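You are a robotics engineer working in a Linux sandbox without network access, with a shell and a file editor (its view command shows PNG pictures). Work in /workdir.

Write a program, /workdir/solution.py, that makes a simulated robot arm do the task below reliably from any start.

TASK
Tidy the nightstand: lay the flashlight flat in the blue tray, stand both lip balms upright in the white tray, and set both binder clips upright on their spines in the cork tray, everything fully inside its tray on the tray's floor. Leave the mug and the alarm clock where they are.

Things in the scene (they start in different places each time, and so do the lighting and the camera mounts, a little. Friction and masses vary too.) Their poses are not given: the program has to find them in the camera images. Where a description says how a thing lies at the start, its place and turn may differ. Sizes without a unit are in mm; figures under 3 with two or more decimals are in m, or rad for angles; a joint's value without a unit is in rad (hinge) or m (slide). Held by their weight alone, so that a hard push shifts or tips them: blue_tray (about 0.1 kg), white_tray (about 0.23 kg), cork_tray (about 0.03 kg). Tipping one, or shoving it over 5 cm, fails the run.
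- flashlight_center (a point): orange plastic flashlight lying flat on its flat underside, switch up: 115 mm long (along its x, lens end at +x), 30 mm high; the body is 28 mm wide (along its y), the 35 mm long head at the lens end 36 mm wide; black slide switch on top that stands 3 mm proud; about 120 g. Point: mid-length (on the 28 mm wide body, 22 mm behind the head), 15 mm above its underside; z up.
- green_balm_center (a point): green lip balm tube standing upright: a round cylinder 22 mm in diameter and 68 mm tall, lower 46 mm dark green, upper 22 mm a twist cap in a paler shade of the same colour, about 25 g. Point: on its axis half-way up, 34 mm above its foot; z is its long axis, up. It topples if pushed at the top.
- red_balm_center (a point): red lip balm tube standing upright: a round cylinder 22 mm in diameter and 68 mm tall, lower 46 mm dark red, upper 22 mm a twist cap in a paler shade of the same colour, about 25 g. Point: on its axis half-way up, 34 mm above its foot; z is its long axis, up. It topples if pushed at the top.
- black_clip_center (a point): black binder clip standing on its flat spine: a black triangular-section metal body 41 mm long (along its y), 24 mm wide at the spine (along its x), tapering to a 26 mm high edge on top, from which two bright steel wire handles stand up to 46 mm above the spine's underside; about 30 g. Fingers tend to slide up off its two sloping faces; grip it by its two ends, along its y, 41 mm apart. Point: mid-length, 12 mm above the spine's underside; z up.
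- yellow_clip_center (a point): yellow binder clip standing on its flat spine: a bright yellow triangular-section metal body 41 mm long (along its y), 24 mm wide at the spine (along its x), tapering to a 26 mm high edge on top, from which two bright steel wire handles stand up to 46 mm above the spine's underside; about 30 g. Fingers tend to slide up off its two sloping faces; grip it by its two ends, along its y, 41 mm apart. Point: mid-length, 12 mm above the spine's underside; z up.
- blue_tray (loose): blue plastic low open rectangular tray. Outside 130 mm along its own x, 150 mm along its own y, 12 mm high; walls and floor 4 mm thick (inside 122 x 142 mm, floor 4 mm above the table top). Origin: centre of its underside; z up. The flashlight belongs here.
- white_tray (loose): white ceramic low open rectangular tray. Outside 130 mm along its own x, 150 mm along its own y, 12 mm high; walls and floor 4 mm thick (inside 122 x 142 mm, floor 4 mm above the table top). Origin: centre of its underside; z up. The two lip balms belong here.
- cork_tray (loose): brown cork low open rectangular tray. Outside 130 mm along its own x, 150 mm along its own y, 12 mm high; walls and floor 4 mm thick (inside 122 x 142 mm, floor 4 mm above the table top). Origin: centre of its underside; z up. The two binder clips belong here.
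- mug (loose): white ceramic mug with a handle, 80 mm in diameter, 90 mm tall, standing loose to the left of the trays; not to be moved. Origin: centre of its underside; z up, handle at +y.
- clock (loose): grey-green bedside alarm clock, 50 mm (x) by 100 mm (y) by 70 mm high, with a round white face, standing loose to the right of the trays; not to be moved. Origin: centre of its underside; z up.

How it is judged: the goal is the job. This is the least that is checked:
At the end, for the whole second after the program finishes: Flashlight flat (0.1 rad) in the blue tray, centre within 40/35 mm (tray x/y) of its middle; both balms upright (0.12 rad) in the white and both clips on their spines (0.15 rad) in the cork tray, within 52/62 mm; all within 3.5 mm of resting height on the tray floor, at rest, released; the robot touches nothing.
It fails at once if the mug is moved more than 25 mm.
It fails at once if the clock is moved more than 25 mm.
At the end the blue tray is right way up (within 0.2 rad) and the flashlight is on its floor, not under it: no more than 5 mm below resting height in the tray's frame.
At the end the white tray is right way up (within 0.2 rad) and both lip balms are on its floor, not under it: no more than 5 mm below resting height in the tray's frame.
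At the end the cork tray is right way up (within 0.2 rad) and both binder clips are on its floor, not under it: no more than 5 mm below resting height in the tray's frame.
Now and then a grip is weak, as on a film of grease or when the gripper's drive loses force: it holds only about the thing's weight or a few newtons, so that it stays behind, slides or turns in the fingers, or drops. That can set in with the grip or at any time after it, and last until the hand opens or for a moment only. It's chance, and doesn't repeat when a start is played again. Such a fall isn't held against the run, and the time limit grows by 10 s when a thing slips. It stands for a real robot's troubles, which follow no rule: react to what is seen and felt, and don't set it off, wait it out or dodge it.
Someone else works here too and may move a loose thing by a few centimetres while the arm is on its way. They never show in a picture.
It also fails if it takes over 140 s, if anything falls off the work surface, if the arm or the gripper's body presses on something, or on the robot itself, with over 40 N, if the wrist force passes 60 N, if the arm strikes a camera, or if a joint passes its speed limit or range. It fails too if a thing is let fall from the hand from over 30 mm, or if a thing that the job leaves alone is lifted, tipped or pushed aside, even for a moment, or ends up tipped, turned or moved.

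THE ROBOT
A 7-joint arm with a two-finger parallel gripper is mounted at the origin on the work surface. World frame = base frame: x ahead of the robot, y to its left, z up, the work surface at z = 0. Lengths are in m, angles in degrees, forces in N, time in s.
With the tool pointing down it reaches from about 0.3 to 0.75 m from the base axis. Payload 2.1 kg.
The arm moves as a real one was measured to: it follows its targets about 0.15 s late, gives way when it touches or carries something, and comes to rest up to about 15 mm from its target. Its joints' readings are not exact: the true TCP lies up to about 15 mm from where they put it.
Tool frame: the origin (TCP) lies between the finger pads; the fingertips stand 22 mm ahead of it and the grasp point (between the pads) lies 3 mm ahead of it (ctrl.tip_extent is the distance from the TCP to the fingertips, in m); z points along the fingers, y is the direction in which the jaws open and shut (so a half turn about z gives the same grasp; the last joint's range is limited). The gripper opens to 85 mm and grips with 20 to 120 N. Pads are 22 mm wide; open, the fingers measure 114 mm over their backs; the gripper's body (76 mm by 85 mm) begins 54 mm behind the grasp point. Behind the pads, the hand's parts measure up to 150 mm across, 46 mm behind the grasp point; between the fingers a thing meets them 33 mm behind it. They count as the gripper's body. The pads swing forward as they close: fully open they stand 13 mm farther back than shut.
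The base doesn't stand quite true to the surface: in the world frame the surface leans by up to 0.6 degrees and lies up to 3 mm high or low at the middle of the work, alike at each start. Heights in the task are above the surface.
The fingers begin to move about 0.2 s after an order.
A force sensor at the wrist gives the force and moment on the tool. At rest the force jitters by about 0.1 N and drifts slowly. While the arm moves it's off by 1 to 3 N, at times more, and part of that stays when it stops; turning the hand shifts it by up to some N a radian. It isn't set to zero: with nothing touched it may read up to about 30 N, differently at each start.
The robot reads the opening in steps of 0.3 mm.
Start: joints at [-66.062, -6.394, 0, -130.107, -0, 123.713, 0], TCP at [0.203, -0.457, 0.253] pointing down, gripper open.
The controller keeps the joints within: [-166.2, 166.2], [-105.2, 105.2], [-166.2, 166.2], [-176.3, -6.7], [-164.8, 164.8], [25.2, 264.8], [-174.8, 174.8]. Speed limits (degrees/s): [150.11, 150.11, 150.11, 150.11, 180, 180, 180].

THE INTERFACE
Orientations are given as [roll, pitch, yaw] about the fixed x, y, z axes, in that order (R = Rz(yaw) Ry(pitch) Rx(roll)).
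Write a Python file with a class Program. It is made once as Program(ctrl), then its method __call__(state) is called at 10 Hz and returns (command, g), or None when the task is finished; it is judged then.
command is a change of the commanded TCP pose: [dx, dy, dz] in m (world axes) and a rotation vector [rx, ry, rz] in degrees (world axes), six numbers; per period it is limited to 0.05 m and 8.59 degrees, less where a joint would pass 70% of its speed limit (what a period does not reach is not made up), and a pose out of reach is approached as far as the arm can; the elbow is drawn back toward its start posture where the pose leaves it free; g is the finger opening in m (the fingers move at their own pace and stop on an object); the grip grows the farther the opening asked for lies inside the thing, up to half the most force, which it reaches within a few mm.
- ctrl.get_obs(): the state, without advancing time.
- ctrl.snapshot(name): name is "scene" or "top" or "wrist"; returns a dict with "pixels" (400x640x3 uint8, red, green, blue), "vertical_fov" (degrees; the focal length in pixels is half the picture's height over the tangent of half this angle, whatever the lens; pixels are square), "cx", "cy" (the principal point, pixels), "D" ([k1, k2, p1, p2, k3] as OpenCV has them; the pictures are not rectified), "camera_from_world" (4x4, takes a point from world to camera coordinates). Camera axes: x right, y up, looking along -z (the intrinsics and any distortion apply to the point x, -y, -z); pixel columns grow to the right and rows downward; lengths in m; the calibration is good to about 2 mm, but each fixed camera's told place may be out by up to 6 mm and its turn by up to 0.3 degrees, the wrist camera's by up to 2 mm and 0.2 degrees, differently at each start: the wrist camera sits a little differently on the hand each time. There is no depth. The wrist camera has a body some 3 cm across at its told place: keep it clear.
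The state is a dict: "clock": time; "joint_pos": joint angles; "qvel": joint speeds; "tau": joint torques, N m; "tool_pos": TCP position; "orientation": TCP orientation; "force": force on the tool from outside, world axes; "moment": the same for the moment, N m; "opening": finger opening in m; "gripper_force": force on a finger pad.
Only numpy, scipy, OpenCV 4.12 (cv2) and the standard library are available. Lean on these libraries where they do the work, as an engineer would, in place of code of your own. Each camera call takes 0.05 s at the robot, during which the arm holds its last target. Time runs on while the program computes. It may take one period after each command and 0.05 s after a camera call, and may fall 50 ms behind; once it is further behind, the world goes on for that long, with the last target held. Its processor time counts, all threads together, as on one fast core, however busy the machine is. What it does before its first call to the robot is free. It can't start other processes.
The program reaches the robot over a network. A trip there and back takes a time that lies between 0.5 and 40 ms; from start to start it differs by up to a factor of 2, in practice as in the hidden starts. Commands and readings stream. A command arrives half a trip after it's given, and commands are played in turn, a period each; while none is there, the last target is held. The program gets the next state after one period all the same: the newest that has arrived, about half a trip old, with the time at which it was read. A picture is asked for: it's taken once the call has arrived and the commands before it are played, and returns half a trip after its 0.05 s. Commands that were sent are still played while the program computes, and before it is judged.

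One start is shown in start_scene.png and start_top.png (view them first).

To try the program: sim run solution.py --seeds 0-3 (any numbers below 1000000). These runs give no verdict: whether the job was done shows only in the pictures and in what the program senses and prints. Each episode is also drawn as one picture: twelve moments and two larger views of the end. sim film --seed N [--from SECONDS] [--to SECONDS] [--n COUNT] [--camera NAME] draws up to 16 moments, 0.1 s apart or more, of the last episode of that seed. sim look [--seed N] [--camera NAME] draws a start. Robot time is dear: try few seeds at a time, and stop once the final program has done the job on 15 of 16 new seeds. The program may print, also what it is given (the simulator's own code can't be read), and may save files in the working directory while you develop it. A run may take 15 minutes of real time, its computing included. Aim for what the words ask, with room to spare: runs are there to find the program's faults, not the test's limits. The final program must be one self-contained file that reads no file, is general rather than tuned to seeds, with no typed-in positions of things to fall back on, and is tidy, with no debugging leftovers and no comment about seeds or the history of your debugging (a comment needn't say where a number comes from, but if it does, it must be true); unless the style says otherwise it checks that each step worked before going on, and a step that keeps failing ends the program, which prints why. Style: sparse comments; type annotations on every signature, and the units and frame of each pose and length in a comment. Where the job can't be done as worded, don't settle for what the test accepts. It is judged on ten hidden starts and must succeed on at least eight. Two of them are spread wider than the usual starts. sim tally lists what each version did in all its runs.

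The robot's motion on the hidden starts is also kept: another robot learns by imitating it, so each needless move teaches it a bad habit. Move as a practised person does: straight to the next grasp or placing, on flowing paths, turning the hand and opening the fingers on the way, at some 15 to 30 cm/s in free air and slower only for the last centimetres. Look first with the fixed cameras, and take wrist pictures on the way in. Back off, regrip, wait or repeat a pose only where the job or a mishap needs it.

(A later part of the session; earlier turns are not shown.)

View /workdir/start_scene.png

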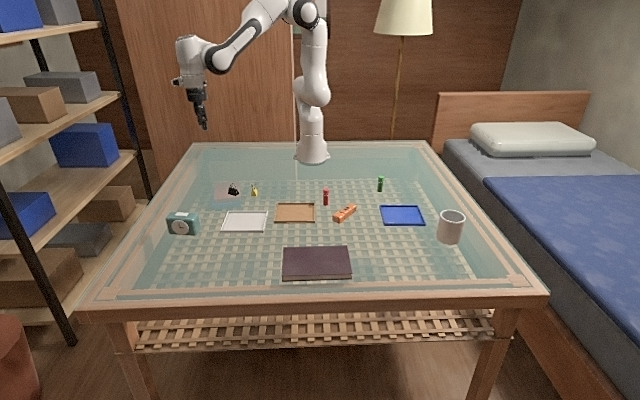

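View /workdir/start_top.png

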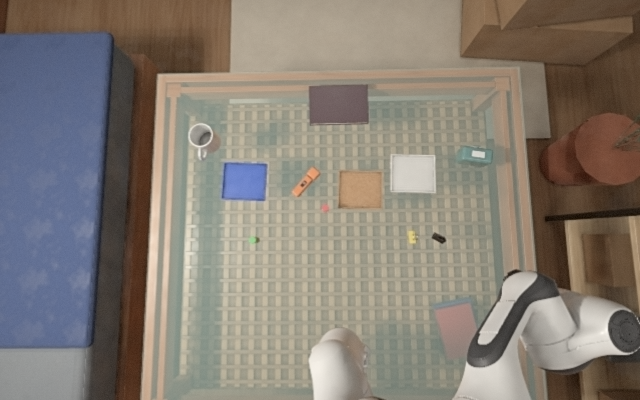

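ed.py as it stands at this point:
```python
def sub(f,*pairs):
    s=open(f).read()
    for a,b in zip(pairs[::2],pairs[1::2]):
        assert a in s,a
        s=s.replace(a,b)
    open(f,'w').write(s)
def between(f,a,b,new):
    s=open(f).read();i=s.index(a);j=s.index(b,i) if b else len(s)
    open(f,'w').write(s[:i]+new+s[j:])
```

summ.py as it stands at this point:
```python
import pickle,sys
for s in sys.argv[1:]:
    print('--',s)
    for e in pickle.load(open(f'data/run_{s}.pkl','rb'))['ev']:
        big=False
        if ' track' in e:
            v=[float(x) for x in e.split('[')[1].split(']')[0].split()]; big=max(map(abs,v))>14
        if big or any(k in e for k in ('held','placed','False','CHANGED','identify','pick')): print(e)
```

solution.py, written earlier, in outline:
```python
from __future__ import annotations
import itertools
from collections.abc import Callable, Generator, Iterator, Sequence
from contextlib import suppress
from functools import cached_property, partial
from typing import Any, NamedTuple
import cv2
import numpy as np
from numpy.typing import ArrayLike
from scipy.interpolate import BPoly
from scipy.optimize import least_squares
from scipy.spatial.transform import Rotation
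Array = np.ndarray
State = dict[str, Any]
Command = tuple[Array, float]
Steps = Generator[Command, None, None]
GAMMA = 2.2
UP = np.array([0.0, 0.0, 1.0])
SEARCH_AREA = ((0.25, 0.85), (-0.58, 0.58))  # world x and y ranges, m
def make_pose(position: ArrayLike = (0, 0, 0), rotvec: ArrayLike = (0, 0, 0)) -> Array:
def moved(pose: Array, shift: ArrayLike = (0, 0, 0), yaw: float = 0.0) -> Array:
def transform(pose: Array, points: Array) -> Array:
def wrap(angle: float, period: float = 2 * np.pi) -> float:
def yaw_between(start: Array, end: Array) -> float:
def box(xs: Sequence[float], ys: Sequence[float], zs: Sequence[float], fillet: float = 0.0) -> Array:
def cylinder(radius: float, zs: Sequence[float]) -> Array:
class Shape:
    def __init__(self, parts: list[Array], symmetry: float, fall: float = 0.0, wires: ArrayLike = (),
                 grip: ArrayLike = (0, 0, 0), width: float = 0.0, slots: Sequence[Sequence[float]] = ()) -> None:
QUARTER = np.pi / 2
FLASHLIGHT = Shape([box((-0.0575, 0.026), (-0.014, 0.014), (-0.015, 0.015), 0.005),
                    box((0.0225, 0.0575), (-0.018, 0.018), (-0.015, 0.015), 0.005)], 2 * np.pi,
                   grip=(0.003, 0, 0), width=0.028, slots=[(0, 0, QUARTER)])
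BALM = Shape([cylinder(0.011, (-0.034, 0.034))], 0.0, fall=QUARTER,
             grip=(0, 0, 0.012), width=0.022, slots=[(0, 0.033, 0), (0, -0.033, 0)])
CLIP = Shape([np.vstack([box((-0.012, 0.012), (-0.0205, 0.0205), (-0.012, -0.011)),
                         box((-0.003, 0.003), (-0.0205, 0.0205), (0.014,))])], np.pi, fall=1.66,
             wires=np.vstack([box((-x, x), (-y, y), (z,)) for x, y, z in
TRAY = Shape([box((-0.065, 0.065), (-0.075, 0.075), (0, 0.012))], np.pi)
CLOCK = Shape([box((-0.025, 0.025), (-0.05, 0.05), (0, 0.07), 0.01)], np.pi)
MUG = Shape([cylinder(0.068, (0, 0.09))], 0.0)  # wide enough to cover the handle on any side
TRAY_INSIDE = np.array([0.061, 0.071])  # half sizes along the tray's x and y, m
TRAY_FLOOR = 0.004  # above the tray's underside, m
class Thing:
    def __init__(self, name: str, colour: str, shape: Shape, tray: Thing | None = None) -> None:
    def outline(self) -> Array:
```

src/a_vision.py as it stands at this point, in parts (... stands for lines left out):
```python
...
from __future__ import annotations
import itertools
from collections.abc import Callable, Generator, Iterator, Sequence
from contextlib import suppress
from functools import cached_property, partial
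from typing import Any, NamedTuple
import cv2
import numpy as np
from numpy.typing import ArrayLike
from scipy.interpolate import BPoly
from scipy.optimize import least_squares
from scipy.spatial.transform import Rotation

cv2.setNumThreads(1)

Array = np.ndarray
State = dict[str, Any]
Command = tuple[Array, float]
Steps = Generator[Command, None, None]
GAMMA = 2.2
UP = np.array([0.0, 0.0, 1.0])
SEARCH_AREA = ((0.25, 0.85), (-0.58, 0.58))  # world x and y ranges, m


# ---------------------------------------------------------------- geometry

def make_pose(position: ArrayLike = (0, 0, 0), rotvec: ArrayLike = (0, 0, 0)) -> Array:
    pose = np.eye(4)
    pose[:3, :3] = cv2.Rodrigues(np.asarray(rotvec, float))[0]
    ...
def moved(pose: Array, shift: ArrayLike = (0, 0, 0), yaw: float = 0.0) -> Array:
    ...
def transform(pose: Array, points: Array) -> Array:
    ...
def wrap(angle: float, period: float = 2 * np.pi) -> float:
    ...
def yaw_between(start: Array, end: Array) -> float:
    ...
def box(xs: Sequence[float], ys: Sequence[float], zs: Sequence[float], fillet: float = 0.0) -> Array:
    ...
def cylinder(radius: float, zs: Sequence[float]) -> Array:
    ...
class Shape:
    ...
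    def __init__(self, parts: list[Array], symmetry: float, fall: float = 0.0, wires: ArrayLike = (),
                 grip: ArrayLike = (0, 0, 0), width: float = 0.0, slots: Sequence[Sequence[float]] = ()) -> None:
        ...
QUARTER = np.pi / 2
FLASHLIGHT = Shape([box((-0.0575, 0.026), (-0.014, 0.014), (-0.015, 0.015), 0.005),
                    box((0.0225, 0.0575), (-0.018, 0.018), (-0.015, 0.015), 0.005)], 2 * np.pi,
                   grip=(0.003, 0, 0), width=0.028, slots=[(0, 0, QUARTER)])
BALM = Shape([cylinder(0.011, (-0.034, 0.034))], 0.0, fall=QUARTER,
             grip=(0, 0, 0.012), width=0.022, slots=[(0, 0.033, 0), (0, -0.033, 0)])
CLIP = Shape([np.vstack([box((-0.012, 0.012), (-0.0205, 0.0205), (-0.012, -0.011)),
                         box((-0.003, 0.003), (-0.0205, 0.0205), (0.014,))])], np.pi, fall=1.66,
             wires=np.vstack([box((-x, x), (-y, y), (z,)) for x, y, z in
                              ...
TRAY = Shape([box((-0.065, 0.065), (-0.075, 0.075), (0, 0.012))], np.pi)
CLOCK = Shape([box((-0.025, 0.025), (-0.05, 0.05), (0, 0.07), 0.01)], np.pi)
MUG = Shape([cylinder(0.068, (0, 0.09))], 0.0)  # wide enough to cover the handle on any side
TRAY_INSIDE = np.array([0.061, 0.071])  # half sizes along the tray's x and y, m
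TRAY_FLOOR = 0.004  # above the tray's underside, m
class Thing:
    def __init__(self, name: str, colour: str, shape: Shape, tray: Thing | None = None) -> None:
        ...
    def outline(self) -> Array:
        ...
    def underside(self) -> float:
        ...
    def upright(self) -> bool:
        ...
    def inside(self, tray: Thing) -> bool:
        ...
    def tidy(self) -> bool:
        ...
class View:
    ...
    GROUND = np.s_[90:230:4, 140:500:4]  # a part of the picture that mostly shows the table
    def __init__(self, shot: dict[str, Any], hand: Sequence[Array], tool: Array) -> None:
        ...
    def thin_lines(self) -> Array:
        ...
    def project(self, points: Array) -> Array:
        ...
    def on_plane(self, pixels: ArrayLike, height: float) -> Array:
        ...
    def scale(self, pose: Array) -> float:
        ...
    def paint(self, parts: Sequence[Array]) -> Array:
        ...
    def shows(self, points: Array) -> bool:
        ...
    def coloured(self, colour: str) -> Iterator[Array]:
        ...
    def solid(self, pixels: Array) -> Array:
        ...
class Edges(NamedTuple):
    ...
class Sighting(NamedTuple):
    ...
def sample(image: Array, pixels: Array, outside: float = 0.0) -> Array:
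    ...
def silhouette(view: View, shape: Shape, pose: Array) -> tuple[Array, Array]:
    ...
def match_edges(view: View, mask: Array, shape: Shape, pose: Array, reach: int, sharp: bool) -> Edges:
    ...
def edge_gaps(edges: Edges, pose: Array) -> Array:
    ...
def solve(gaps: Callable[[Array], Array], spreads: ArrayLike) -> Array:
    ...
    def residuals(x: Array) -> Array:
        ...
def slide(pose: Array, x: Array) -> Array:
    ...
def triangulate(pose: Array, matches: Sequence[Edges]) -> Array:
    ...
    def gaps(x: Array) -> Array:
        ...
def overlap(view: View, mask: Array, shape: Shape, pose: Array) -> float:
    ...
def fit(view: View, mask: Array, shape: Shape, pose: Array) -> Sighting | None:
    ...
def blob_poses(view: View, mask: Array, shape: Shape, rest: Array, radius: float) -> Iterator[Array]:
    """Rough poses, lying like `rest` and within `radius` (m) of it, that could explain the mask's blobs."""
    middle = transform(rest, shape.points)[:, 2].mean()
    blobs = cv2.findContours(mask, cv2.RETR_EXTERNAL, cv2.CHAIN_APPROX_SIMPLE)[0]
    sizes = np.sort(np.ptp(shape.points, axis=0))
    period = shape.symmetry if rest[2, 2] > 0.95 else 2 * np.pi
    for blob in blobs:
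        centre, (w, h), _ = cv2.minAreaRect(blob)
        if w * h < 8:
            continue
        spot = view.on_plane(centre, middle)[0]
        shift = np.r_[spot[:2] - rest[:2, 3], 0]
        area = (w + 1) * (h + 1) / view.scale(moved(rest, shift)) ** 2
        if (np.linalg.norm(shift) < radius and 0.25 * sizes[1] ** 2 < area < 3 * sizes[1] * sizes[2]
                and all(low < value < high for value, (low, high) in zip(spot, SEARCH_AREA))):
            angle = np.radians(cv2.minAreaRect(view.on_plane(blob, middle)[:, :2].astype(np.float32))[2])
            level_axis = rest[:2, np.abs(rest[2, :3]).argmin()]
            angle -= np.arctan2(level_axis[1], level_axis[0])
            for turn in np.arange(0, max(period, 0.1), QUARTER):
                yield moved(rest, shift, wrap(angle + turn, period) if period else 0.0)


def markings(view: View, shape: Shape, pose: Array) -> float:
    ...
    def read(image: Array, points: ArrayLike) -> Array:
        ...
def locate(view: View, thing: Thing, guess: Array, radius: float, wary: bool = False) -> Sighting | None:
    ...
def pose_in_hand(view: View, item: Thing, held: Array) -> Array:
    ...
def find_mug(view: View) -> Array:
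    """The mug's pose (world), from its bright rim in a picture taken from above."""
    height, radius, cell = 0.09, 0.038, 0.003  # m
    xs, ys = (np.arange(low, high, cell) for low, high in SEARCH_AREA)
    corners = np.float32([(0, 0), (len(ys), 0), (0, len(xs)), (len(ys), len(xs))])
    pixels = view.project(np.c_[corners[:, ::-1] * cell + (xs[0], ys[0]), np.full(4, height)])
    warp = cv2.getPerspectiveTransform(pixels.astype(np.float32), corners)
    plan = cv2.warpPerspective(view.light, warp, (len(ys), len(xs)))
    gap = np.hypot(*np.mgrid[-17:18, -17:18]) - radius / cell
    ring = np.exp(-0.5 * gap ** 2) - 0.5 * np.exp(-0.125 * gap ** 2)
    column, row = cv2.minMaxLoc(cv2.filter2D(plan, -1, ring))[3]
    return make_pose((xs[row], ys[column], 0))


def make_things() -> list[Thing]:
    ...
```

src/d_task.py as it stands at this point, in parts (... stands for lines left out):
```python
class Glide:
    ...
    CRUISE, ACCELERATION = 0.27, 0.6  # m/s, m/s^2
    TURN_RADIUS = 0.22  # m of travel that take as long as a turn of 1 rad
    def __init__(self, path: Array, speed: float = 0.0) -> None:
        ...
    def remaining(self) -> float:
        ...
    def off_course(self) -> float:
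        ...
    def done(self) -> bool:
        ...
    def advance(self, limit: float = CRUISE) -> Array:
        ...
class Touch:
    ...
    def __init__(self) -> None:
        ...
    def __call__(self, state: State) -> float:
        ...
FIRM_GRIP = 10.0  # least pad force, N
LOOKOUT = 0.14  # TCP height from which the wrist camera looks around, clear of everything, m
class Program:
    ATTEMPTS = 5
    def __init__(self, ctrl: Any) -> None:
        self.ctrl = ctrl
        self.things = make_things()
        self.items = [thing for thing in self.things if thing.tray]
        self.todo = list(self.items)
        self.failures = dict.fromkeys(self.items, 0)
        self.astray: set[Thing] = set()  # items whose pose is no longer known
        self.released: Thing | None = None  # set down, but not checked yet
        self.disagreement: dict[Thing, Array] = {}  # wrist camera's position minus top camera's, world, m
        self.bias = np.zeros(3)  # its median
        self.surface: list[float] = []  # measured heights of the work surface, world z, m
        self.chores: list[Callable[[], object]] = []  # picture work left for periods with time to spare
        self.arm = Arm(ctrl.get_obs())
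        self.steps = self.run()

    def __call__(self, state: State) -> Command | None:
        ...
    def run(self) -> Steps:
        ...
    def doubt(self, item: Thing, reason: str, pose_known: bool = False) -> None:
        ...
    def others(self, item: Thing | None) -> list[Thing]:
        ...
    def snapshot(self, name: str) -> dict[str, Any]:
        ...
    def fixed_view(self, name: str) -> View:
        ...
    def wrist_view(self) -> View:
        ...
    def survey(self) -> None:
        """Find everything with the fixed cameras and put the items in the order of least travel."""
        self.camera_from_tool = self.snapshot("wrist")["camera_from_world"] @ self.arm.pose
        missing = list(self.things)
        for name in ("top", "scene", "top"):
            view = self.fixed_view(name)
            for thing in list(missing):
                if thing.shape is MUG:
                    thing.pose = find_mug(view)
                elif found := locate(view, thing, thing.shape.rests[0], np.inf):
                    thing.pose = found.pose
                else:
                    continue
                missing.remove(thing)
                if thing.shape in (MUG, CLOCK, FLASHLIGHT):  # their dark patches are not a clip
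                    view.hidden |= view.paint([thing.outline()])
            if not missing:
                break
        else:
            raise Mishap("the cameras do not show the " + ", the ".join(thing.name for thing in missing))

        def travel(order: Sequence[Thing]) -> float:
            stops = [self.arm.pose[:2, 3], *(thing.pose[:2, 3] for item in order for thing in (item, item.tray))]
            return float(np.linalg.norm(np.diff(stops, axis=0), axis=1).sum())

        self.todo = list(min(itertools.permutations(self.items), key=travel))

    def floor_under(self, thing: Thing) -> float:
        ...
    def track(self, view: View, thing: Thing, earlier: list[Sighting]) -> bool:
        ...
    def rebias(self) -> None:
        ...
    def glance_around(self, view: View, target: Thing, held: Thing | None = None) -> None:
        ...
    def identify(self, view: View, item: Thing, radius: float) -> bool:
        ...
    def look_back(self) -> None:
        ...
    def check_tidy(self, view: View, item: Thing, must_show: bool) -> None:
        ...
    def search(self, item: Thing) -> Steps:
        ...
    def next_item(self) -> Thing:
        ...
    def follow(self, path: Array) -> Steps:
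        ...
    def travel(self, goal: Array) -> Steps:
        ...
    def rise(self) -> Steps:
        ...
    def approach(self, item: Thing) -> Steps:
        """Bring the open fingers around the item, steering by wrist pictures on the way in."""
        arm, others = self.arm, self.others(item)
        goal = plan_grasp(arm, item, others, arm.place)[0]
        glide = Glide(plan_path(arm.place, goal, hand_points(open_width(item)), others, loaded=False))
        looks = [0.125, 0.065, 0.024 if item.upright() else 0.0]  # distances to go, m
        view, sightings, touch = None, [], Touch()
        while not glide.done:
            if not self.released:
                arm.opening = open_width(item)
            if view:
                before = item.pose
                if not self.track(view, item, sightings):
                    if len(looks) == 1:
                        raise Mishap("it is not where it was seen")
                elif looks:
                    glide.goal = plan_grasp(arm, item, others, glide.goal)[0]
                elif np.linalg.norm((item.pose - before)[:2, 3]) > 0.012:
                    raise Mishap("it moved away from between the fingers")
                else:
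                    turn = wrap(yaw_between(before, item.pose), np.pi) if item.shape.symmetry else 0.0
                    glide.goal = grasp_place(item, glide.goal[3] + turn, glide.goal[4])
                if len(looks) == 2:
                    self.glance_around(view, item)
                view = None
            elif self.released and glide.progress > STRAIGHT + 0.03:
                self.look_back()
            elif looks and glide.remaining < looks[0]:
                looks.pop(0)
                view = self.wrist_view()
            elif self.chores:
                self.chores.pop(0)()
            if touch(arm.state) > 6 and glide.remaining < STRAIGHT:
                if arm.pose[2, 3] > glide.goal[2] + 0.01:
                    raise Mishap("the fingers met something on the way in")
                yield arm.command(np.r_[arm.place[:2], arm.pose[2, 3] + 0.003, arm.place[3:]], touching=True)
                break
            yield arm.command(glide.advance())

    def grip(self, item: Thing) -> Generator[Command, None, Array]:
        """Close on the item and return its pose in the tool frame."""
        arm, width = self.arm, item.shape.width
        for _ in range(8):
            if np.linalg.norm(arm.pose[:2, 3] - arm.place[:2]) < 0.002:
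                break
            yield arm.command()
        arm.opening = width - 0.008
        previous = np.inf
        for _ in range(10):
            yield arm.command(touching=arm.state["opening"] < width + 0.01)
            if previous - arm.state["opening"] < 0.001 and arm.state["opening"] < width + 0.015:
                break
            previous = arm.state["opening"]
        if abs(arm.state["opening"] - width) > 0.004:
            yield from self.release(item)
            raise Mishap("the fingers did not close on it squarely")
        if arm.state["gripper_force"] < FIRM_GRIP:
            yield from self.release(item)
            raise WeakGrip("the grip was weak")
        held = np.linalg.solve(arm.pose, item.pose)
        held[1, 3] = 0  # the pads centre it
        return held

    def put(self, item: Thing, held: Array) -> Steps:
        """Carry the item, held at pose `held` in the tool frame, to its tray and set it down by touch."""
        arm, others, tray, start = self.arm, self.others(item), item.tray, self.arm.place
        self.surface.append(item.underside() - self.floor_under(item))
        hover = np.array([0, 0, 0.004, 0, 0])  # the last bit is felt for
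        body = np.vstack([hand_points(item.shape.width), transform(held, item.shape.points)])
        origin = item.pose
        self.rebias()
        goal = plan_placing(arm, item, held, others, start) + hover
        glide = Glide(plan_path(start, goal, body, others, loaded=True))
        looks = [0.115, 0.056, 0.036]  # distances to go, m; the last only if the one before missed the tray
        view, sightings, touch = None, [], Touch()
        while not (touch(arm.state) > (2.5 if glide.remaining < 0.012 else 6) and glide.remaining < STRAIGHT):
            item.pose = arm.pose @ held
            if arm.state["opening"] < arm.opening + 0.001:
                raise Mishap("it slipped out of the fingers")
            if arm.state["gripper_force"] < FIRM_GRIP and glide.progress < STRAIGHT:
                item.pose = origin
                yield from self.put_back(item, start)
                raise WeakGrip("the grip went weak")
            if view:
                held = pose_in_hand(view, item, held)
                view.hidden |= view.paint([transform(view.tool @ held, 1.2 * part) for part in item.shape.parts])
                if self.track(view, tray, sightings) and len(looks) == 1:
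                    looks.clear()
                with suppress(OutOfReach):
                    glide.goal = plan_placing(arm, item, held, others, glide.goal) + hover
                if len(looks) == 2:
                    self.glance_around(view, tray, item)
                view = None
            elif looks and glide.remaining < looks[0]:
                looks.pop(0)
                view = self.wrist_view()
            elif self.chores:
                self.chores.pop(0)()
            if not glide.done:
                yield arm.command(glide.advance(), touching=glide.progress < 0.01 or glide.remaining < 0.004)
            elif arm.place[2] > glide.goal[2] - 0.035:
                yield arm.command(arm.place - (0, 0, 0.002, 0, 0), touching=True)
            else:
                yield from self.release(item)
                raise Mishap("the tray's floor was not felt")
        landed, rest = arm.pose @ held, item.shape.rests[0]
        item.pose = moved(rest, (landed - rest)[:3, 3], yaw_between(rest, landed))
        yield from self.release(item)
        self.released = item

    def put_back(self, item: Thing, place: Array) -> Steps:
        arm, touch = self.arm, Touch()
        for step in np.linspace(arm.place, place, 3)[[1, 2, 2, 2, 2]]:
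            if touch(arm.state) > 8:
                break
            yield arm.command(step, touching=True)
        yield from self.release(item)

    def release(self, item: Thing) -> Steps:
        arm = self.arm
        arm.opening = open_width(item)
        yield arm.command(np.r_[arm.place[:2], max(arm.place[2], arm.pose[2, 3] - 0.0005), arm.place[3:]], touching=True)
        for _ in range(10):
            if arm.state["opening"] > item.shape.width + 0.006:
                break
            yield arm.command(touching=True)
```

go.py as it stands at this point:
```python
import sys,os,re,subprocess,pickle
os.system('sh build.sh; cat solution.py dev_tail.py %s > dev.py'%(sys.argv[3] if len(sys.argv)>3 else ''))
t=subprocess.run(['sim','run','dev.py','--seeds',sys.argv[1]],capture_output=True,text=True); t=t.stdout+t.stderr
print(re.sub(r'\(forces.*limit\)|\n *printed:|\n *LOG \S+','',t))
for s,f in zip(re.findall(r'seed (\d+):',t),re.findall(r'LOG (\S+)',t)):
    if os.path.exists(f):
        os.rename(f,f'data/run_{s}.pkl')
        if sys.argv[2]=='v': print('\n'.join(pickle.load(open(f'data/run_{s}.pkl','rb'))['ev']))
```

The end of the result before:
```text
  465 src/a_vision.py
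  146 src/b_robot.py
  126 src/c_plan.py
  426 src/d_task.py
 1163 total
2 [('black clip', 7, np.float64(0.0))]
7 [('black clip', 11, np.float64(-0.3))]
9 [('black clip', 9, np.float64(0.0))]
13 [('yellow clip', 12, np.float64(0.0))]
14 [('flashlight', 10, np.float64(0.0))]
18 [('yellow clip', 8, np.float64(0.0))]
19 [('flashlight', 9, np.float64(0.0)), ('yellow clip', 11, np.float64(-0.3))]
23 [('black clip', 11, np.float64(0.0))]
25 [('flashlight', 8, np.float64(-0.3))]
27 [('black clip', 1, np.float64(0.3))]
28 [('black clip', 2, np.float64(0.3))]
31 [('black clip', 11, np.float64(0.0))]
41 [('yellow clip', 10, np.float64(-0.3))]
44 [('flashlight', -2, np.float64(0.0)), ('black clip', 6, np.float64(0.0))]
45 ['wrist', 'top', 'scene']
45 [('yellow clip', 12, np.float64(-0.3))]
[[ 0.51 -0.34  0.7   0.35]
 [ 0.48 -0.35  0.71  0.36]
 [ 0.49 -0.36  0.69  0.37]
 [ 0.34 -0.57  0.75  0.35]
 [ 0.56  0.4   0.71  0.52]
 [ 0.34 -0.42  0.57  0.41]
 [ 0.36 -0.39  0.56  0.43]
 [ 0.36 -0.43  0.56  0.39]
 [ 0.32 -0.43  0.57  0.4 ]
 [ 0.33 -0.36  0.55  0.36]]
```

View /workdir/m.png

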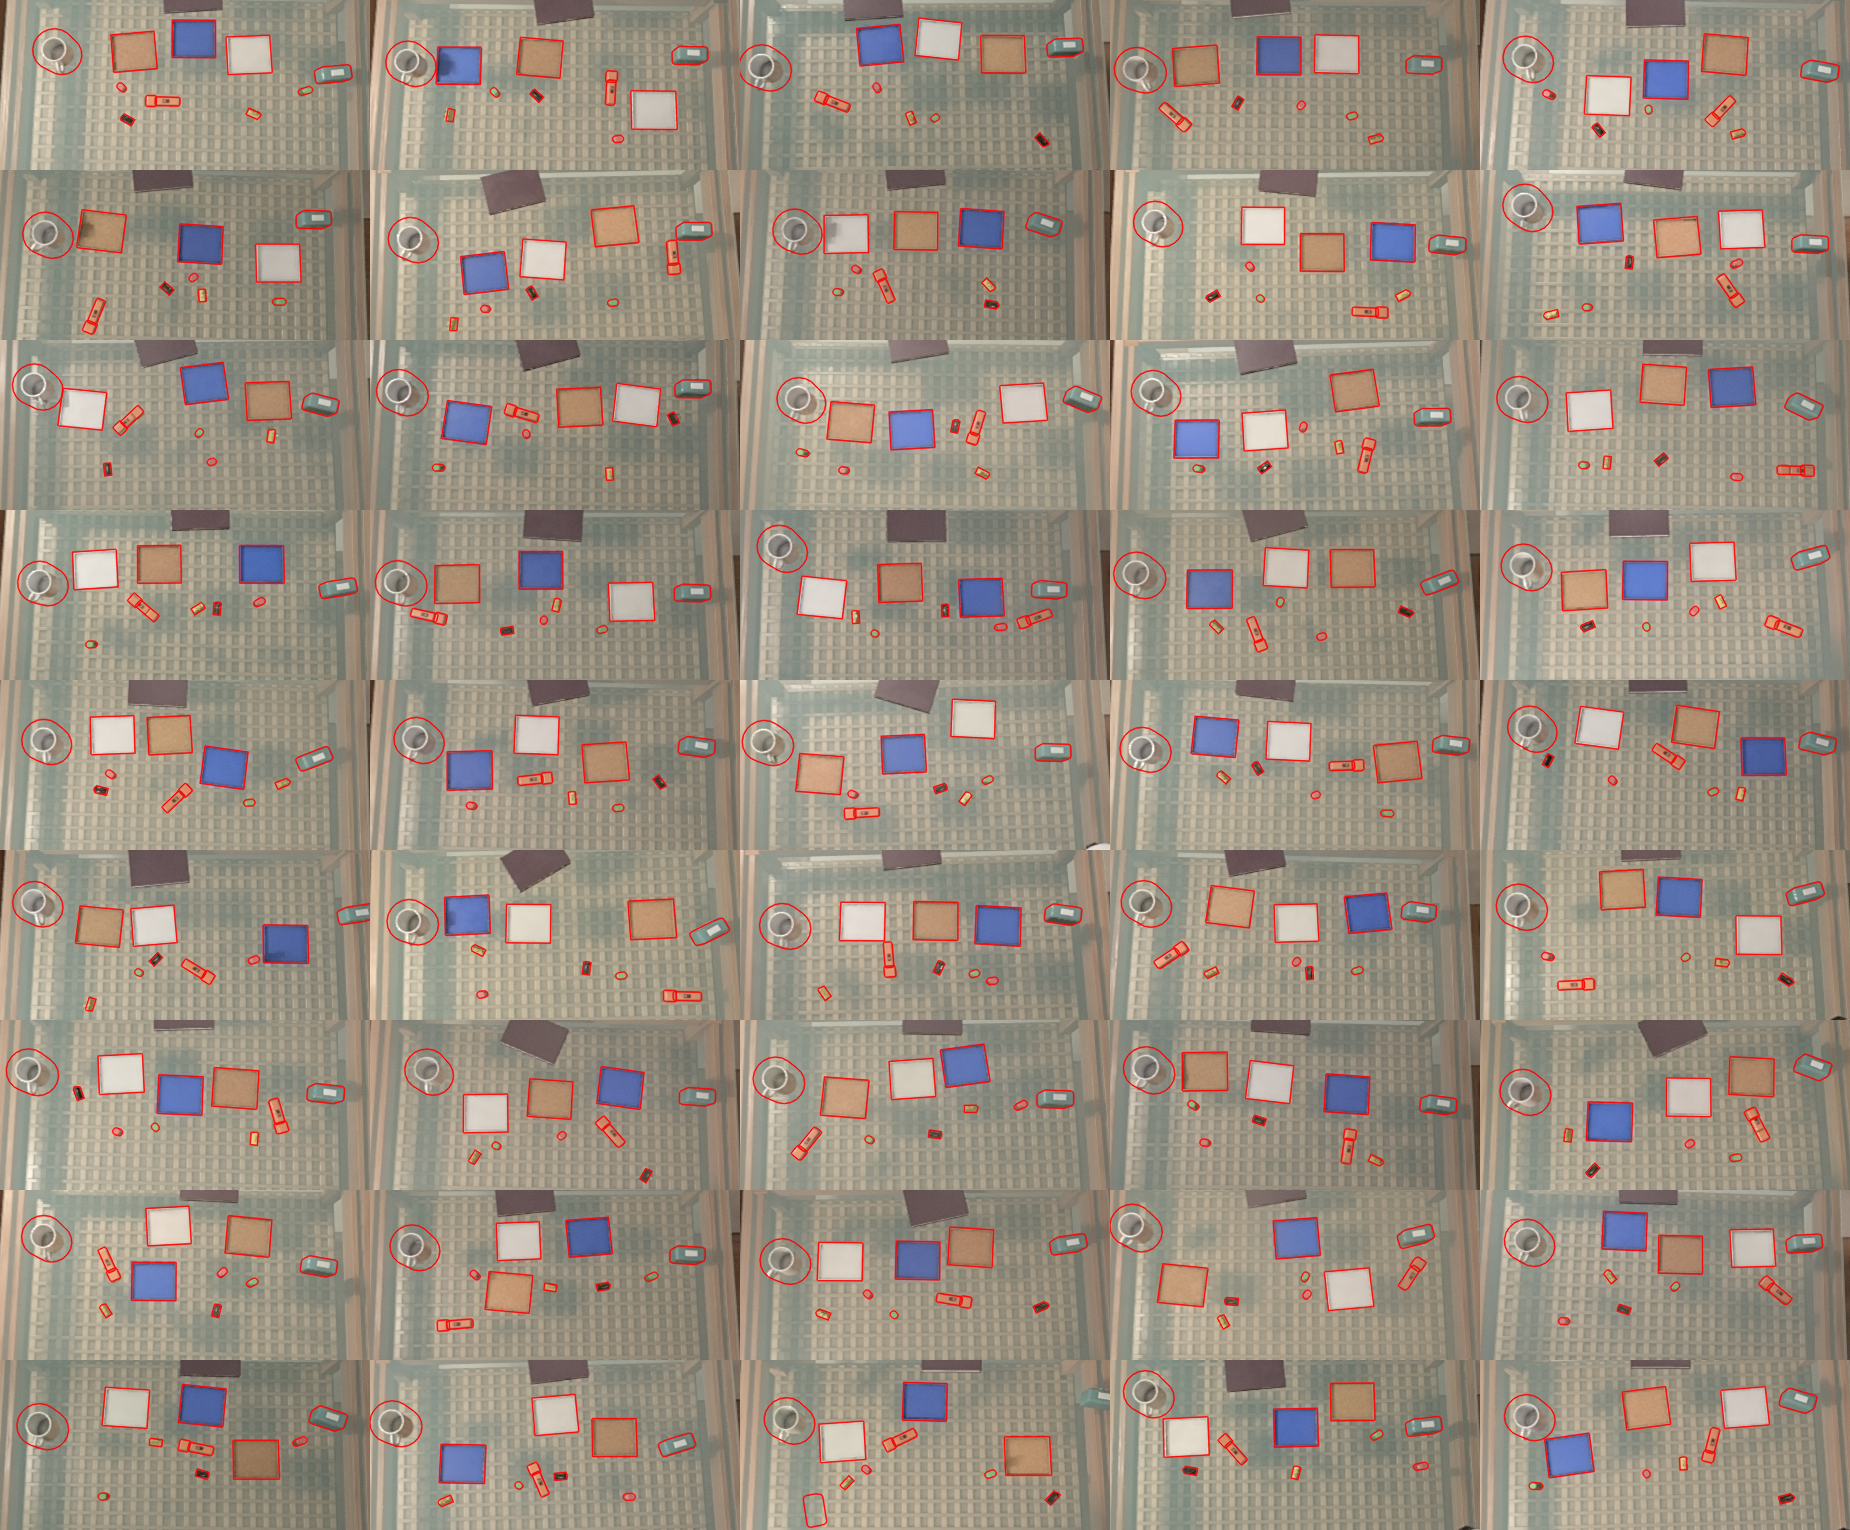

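```bash
cd /workdir; python3 - <<'E'
from ed import *
sub('src/a_vision.py','''SEARCH_AREA = ((0.25, 0.85), (-0.58, 0.58))  # world x and y ranges, m
''','''TABLE_AREA = ((0.25, 0.90), (-0.68, 0.68))  # where things are looked for: world x and y ranges, m
ITEM_AREA = ((0.22, 0.82), (-0.54, 0.56))
''','''zip(spot, SEARCH_AREA))''','''zip(spot, ranges))''','in SEARCH_AREA)','in TABLE_AREA)','''    for blob in blobs:
''','''    ranges = ITEM_AREA if shape.slots else TABLE_AREA
    for blob in blobs:
''','GAMMA = 2.2\n','GAMMA = 2.2  # takes pixel values to amounts of light\n')
f='src/d_task.py'
sub(f,'''        goal = plan_grasp(arm, item, others, arm.place)[0]
''','''        goal, room = plan_grasp(arm, item, others, arm.place)
''','''            if not self.released:
                arm.opening = open_width(item)
''','''            if not self.released:
                arm.opening = self.spread = open_width(item) - 2 * np.clip(ROOM + 0.003 - room, 0, 0.005)
''','glide.goal = plan_grasp(arm, item, others, glide.goal)[0]','glide.goal, room = plan_grasp(arm, item, others, glide.goal)',
'self.release(item)','self.release()','''    def release(self, item: Thing) -> Steps:
        arm = self.arm
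        arm.opening = open_width(item)
''','''    def release(self) -> Steps:
        arm = self.arm
        arm.opening = self.spread
''','put_back(item, start)','put_back(start)','put_back(self, item: Thing, place','put_back(self, place','''        yield from self.release()
        self.released = item''','''        self.spread = open_width(item)
        yield from self.release()
        self.released = item''','''        self.steps = self.run()''','''        self.spread = self.arm.opening  # finger opening for letting go, m
        self.steps = self.run()''','''        for name in ("top", "scene", "top"):''','''        for name in ("top", "top", "scene"):''','''            if not missing:
                break
        else:
            raise Mishap("the cameras do not show the " + ", the ".join(thing.name for thing in missing))
''','''            if not missing:
                break
        for thing in missing:
            if thing.shape is not CLOCK:
                raise Mishap(f"the cameras do not show the {thing.name}")
            print("The clock does not show among the things; going on without steering around it.")
            self.things.remove(thing)
''')
E
cat > ends.py <<'E'
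import pickle,sys,cv2,numpy as np
from solution import *
rows=[]
for s in sys.argv[1:]:
    d=pickle.load(open(f'data/run_{s}.pkl','rb'));r=[]
    for k in ('blue','white','cork'):
        for n,p,st,_ in d['pics'][-2:]:
            c=View(p,[],np.eye(4)).project(d['final'][k+' tray'][None,:3,3]+[0,0,.015])[0]
            r.append(cv2.resize(cv2.getRectSubPix(p['pixels'][...,::-1].copy(),(66,60),tuple(map(float,c))),None,fx=2.4,fy=2.4,interpolation=cv2.INTER_CUBIC))
    r=np.hstack(r);cv2.putText(r,s,(2,16),0,.6,(0,0,255),2);rows.append(r)
rows+=[rows[0]*0]*(len(rows)%2)
cv2.imwrite('m2.png',np.vstack([np.hstack(rows[i:i+2]) for i in range(0,len(rows),2)]))
E
python3 go.py 19,27,28,44,45 q; python3 summ.py 19 27 28 44 45; python3 ends.py 19 27 28 44 45
```

View /workdir/m2.png

```text
seed 19: stopped at 6.50 s: the program stopped with an error, or used up its computing time (6.5 s, 0.23 s of it while the program computed)
  peaks : {'wrist_N': 4.42, 'joint_speed': 0.3}
    Traceback (most recent call last):
      File "/workdir/dev.py", line 1182, in __call__
        try: c=super().__call__(st)
               ~~~~~~~~~~~~~~~~^^^^
      File "/workdir/dev.py", line 820, in __call__
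        return next(self.steps, None)
      File "/workdir/dev.py", line 840, in run
        yield from self.put(item, held)
      File "/workdir/dev.py", line 1203, in put
        s.phase='put '+i.name; s.say(s.phase); yield from super().put(i,h)
                                               ^^^^^^^^^^^^^^^^^^^^^^^^^^^
      File "/workdir/dev.py", line 1152, in put
        yield from self.release()
      File "/workdir/dev.py", line 1168, in release
        if arm.state["opening"] > item.shape.width + 0.006:
                                  ^^^^
    NameError: name 'item' is not defined. Did you mean: 'iter'?
seed 27: stopped at 6.83 s: the program stopped with an error, or used up its computing time (6.83 s, 0.27 s of it while the program computed)
  peaks : {'wrist_N': 7.0, 'joint_speed': 0.39}; upsets: ['flashlight was moved 32 mm at 2.1 s']
    Traceback (most recent call last):
      File "/workdir/dev.py", line 1182, in __call__
        try: c=super().__call__(st)
               ~~~~~~~~~~~~~~~~^^^^
      File "/workdir/dev.py", line 820, in __call__
        return next(self.steps, None)
      File "/workdir/dev.py", line 840, in run
        yield from self.put(item, held)
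      File "/workdir/dev.py", line 1203, in put
        s.phase='put '+i.name; s.say(s.phase); yield from super().put(i,h)
                                               ^^^^^^^^^^^^^^^^^^^^^^^^^^^
      File "/workdir/dev.py", line 1152, in put
        yield from self.release()
      File "/workdir/dev.py", line 1168, in release
        if arm.state["opening"] > item.shape.width + 0.006:
                                  ^^^^
    NameError: name 'item' is not defined. Did you mean: 'iter'?
seed 28: stopped at 7.76 s: the program stopped with an error, or used up its computing time (7.76 s, 0.21 s of it while the program computed)
  peaks : {'wrist_N': 9.79, 'joint_speed': 0.39}
    Traceback (most recent call last):
      File "/workdir/dev.py", line 1182, in __call__
        try: c=super().__call__(st)
               ~~~~~~~~~~~~~~~~^^^^
      File "/workdir/dev.py", line 820, in __call__
        return next(self.steps, None)
      File "/workdir/dev.py", line 840, in run
        yield from self.put(item, held)
      File "/workdir/dev.py", line 1203, in put
        s.phase='put '+i.name; s.say(s.phase); yield from super().put(i,h)
                                               ^^^^^^^^^^^^^^^^^^^^^^^^^^^
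      File "/workdir/dev.py", line 1152, in put
        yield from self.release()
      File "/workdir/dev.py", line 1168, in release
        if arm.state["opening"] > item.shape.width + 0.006:
                                  ^^^^
    NameError: name 'item' is not defined. Did you mean: 'iter'?
seed 44: stopped at 6.98 s: the program stopped with an error, or used up its computing time (6.98 s, 0.22 s of it while the program computed)
  peaks : {'wrist_N': 4.25, 'joint_speed': 0.29}
    Traceback (most recent call last):
      File "/workdir/dev.py", line 1182, in __call__
        try: c=super().__call__(st)
               ~~~~~~~~~~~~~~~~^^^^
      File "/workdir/dev.py", line 820, in __call__
        return next(self.steps, None)
      File "/workdir/dev.py", line 840, in run
        yield from self.put(item, held)
      File "/workdir/dev.py", line 1203, in put
        s.phase='put '+i.name; s.say(s.phase); yield from super().put(i,h)
                                               ^^^^^^^^^^^^^^^^^^^^^^^^^^^
      File "/workdir/dev.py", line 1152, in put
        yield from self.release()
      File "/workdir/dev.py", line 1168, in release
        if arm.state["opening"] > item.shape.width + 0.006:
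                                  ^^^^
    NameError: name 'item' is not defined. Did you mean: 'iter'?
seed 45: stopped at 6.46 s: the program stopped with an error, or used up its computing time (6.46 s, 0.2 s of it while the program computed)
  peaks : {'wrist_N': 7.91, 'joint_speed': 0.48}
    Traceback (most recent call last):
      File "/workdir/dev.py", line 1182, in __call__
        try: c=super().__call__(st)
               ~~~~~~~~~~~~~~~~^^^^
      File "/workdir/dev.py", line 820, in __call__
        return next(self.steps, None)
      File "/workdir/dev.py", line 840, in run
        yield from self.put(item, held)
      File "/workdir/dev.py", line 1203, in put
        s.phase='put '+i.name; s.say(s.phase); yield from super().put(i,h)
                                               ^^^^^^^^^^^^^^^^^^^^^^^^^^^
      File "/workdir/dev.py", line 1152, in put
        yield from self.release()
      File "/workdir/dev.py", line 1168, in release
        if arm.state["opening"] > item.shape.width + 0.006:
                                  ^^^^
    NameError: name 'item' is not defined. Did you mean: 'iter'?
seed 19 drawn, picture: /workdir/pics/film_68_19.png
seed 27 drawn, picture: /workdir/pics/film_68_27.png
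seed 28 drawn, picture: /workdir/pics/film_68_28.png
seed 44 drawn, picture: /workdir/pics/film_68_44.png
seed 45 drawn, picture: /workdir/pics/film_68_45.png
5 run

-- 19
0.1 pick green balm
3.9   held [-1.5  0.  15. ] open 20.3 F 59 yaw,pitch [-66.1   0. ] room [37.3]
-- 27
0.1 pick yellow clip
3.9   held [-1.8  0.  16.6] open 39.3 F 61 yaw,pitch [-103.    0.] room [19.8]
-- 28
0.1 pick flashlight
4.4   held [-2.9  0.  13.7] open 27.1 F 61 yaw,pitch [-120.6    0. ] room [74.4]
-- 44
0.1 pick red balm
3.6   held [-0.5  0.  15.5] open 20.3 F 59 yaw,pitch [-66.1   0. ] room [78.2]
-- 45
0.2 pick black clip
3.7   held [-0.9  0.  16.4] open 39.3 F 60 yaw,pitch [-128.7    0. ] room [35.4]
```

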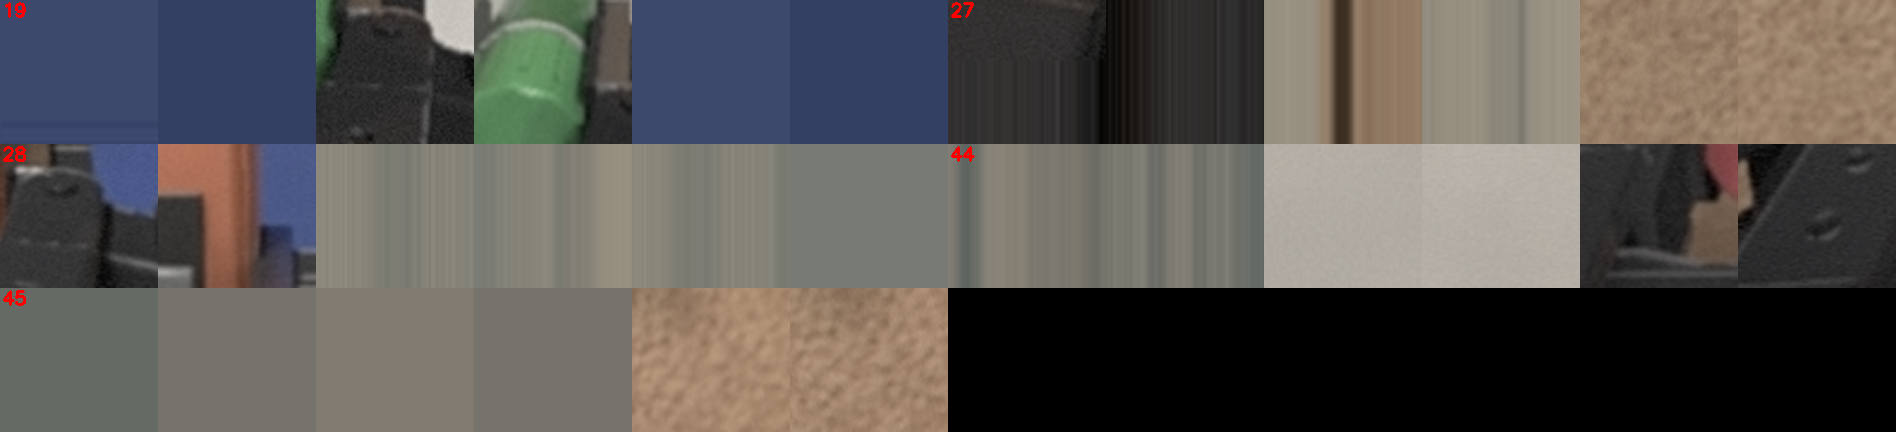

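```bash
cd /workdir; python3 - <<'E'
from ed import *
sub('src/d_task.py','> item.shape.width + 0.006:','> min(shut + 0.005, self.spread - 0.002):','''        arm = self.arm
        arm.opening = self.spread
''','''        arm, shut = self.arm, self.arm.state["opening"]
        arm.opening = self.spread
''')
sub('go.py',"t=subprocess.run(","assert not os.system('python3 lint.py')\nt=subprocess.run(")
E
cat > lint.py <<'E'
import dis,builtins,solution,sys
bad=[]
def walk(c):
    for i in dis.get_instructions(c):
        if i.opname=='LOAD_GLOBAL' and not hasattr(solution,i.argval) and not hasattr(builtins,i.argval): bad.append((c.co_name,i.argval))
    for k in c.co_consts:
        if hasattr(k,'co_code'): walk(k)
walk(compile(open('solution.py').read(),'s','exec'))
if bad: sys.exit(str(bad))
E
python3 go.py 19,27,28,44,45 q; python3 summ.py 19 27 28 44 45; python3 ends.py 19 27 28 44 45
```

View /workdir/m2.png

```text
seed 19: ran (45.03 s, 0.97 s of it while the program computed)
  peaks : {'wrist_N': 8.87, 'joint_speed': 0.51}
    green balm: the grip went weak (try 1 of 5).
    black clip: the grip went weak (try 1 of 5).
    black clip: the grip went weak (try 2 of 5).
    black clip: it does not look right in its tray (try 3 of 5).
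    Everything is in its tray.
seed 27: ran (38.95 s, 0.31 s of it while the program computed)
  peaks : {'wrist_N': 8.2, 'joint_speed': 0.47}; upsets: ['flashlight was moved 32 mm at 2.1 s']
    Everything is in its tray.
seed 28: ran (38.11 s, 0.4 s of it while the program computed)
  peaks : {'wrist_N': 9.79, 'joint_speed': 0.49}
    Everything is in its tray.
seed 44: ran (38.93 s, 0.29 s of it while the program computed)
  peaks : {'wrist_N': 8.43, 'joint_speed': 0.46}
    Everything is in its tray.
seed 45: ran (40.67 s, 0.26 s of it while the program computed)
  peaks : {'wrist_N': 8.83, 'joint_speed': 0.48}
    flashlight: the grip went weak (try 1 of 5).
    Everything is in its tray.
seed 19 drawn, picture: /workdir/pics/film_73_19.png
seed 27 drawn, picture: /workdir/pics/film_73_27.png
seed 28 drawn, picture: /workdir/pics/film_73_28.png
seed 44 drawn, picture: /workdir/pics/film_73_44.png
seed 45 drawn, picture: /workdir/pics/film_73_45.png
5 run

-- 19
0.1 pick green balm
3.9   held [-1.5  0.  15. ] open 20.3 F 59 yaw,pitch [-66.1   0. ] room [37.3]
5.5   held [-1.3  0.  14.3] open 20.3 F 59 yaw,pitch [-66.1   0. ] room [37.2]
8.3   placed [ 1.  33.  40.4] under 12.2 yaw,pitch [-66.1   0.3] room [22.5]
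8.3 pick black clip
12.3   held [-2.4  0.  16.4] open 39.3 F 60 yaw,pitch [9.4 0. ] room [46.7]
13.9   held [-2.2  0.  15.7] open 39.3 F 60 yaw,pitch [9.4 0. ] room [46.7]
15.5   held [-1.1  0.  16.2] open 39.3 F 60 yaw,pitch [9.4 0. ] room [46.7]
18.8   placed [-26.   -1.   16.5] under 6.6 yaw,pitch [2.1 0.1] room [24.6]
18.8 pick flashlight
19.5   identify 13 black clip True up False [ 0.4 -0.4 -1.7] mark 0.05
22.6   held [ 1.5  0.  17.7] open 26.8 F 63 yaw,pitch [77.8 17.2] room [13.6]
24.9   track 17 blue tray 0.98 n1 [  4.8 -50.8   0. ] dyaw 0.4 under 2.6 tcpz 170
25.5   track 18 blue tray 0.84 n1 [-3.5 46.5 -0.4] dyaw -0.6 under 2.2 tcpz 105
27.6   placed [ 0.3  0.3 20. ] under 7.1 yaw,pitch [90.2 17.3] room [21.6]
27.6 pick red balm
30.8   held [ 0.1  0.  15.2] open 20.3 F 59 yaw,pitch [90.2  0. ] room [22.2]
34.3   placed [  2.2 -33.6  49.1] under 20.1 yaw,pitch [60.2 -0.1] room [25.3]
34.3 pick yellow clip
37.7   held [ 0.1  0.  16.9] open 39.3 F 61 yaw,pitch [80.7  0. ] room [9.2]
41.5   placed [26.4 -2.5 14. ] under 4.0 yaw,pitch [ 0.5 -0.1] room [7.1]
42.9   identify 32 black clip True up True [ 0.5 -8.3  1. ] mark 0.30
43.4   identify 33 black clip True up True [ 0.1 -0.   0. ] mark 0.35
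-- 27
0.1 pick yellow clip
3.8   held [-1.9  0.  16.6] open 39.3 F 61 yaw,pitch [-103.    0.] room [19.6]
7.0   placed [  0.2 -31.8  20.3] under 6.1 yaw,pitch [-94.9   0.5] room [15.5]
7.0 pick flashlight
8.2   track 8 flashlight 0.94 n1 [-26.4  10.6   0. ] dyaw -1.2 under 1.1 tcpz 124
10.2   held [-2.1  0.  14.9] open 27.1 F 60 yaw,pitch [-122.3    0. ] room [39.3]
13.8   placed [-0.6  1.1 21.6] under 12.1 yaw,pitch [-87.6  -0.1] room [21.9]
13.8 pick green balm
17.0   held [-0.4  0.  15.8] open 20.3 F 59 yaw,pitch [-87.6   0. ] room [90.]
21.0   placed [  1.5 -36.1  40. ] under 6.9 yaw,pitch [-72.6  -0. ] room [23.6]
21.0 pick red balm
24.1   held [-0.   0.  16.2] open 20.3 F 59 yaw,pitch [-72.6   0. ] room [68.3]
27.4   placed [-0.  32.5 38.4] under 6.8 yaw,pitch [-72.6   0. ] room [22.4]
27.4 pick black clip
31.8   held [-1.8  0.  19.7] open 39.0 F 62 yaw,pitch [68.1 17.2] room [-2.3]
36.0   placed [-0.7 30.6 20. ] under 7.5 yaw,pitch [83.9 17.3] room [15.4]
-- 28
0.1 pick flashlight
4.4   held [-2.9  0.  13.7] open 27.1 F 61 yaw,pitch [-120.6    0. ] room [74.4]
8.0   placed [-0.1  0.4 21.2] under 11.4 yaw,pitch [-89.3   0.4] room [21.9]
8.0 pick red balm
10.9   held [-0.3  0.  16. ] open 20.3 F 59 yaw,pitch [-89.3   0. ] room [35.]
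14.4   placed [ -0.1 -34.3  36.8] under 5.5 yaw,pitch [-89.3  -0.1] room [23.3]
14.4 pick green balm
17.6   held [ 0.1  0.  16.1] open 20.3 F 59 yaw,pitch [-74.3   0. ] room [32.]
20.5   placed [ 0.6 33.9 38. ] under 6.1 yaw,pitch [-74.3   0.1] room [21.9]
20.5 pick black clip
24.6   held [-1.8  0.  16.8] open 39.3 F 61 yaw,pitch [45.8  0. ] room [14.6]
27.9   placed [-26.5  -0.7  17.4] under 6.5 yaw,pitch [-4.2  0. ] room [25.4]
27.9 pick yellow clip
31.6   held [-1.4  0.  16.6] open 39.3 F 61 yaw,pitch [79.7  0. ] room [132.1]
35.1   placed [23.9  0.7 21.4] under 6.2 yaw,pitch [-4. -0.] room [22.5]
-- 44
0.1 pick red balm
3.6   held [-0.8  0.  16.3] open 20.3 F 59 yaw,pitch [-66.1   0. ] room [78.]
7.5   placed [ -0. -36.  39.] under 5.1 yaw,pitch [-66.1   0.4] room [23.2]
7.5 pick green balm
11.0   held [-0.3  0.  15.8] open 20.3 F 59 yaw,pitch [-66.1   0. ] room [41.7]
14.4   placed [ 1.2 33.6 38.1] under 9.6 yaw,pitch [-66.1   0. ] room [21.7]
14.4 pick flashlight
18.2   held [-4.8  0.  14.5] open 26.8 F 60 yaw,pitch [23.2  0. ] room [16.4]
19.6   track 17 blue tray False [0. 0. 0.] dyaw 0.0 under 1.9 tcpz 117
21.6   placed [ 0.8 -2.2 18.2] under 5.2 yaw,pitch [88.2  0.1] room [21.5]
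21.6 pick yellow clip
24.9   held [-2.1  0.  17. ] open 39.3 F 61 yaw,pitch [21.1  0. ] room [32.]
29.5   placed [-23.4   1.2  19.4] under 11.0 yaw,pitch [0.4 0.1] room [25.5]
29.5 pick black clip
30.2   identify 25 yellow clip True up True [ 1.8 -0.5 -6.2] mark 0.24
32.8   held [-2.1  0.  16.6] open 39.3 F 60 yaw,pitch [3.6 0. ] room [65.6]
36.1   placed [26.2  1.2 18.6] under 10.9 yaw,pitch [-0.   0.1] room [21.]
-- 45
0.2 pick black clip
3.7   held [-0.8  0.  16.4] open 39.3 F 60 yaw,pitch [-128.7    0. ] room [35.4]
6.4   placed [ -0.  -31.4  19.8] under 10.4 yaw,pitch [-89.2   0.2] room [15.3]
6.4 pick green balm
9.6   held [-1.1  0.  15.2] open 20.3 F 59 yaw,pitch [-89.2   0. ] room [50.1]
14.0   placed [  2.5 -34.3  35.7] under 5.7 yaw,pitch [-74.2   0.2] room [19.8]
14.0 pick flashlight
17.1   held [ 2.2  0.  14.1] open 26.8 F 60 yaw,pitch [-63.8   0. ] room [30.8]
19.5   held [ 2.5  0.  13.4] open 27.1 F 61 yaw,pitch [-63.8   0. ] room [30.8]
22.3   placed [-1.7  1.5 20.4] under 9.9 yaw,pitch [-90.6   0.1] room [22.]
22.3 pick red balm
25.9   held [-0.   0.  15.3] open 20.3 F 59 yaw,pitch [-75.6   0. ] room [16.8]
26.9   track 23 white tray 0.71 n1 [17.8  3.9 -0.6] dyaw -1.3 under 2.3 tcpz 151
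29.1   placed [-0.4 30.5 39. ] under 7.3 yaw,pitch [-60.6   0.1] room [19.7]
29.1 pick yellow clip
33.2   held [-2.5  0.  16.3] open 39.3 F 61 yaw,pitch [50.9  0. ] room [35.5]
37.7   placed [ 0.7 31.  18.4] under 10.8 yaw,pitch [91.3  0.1] room [15.4]
```

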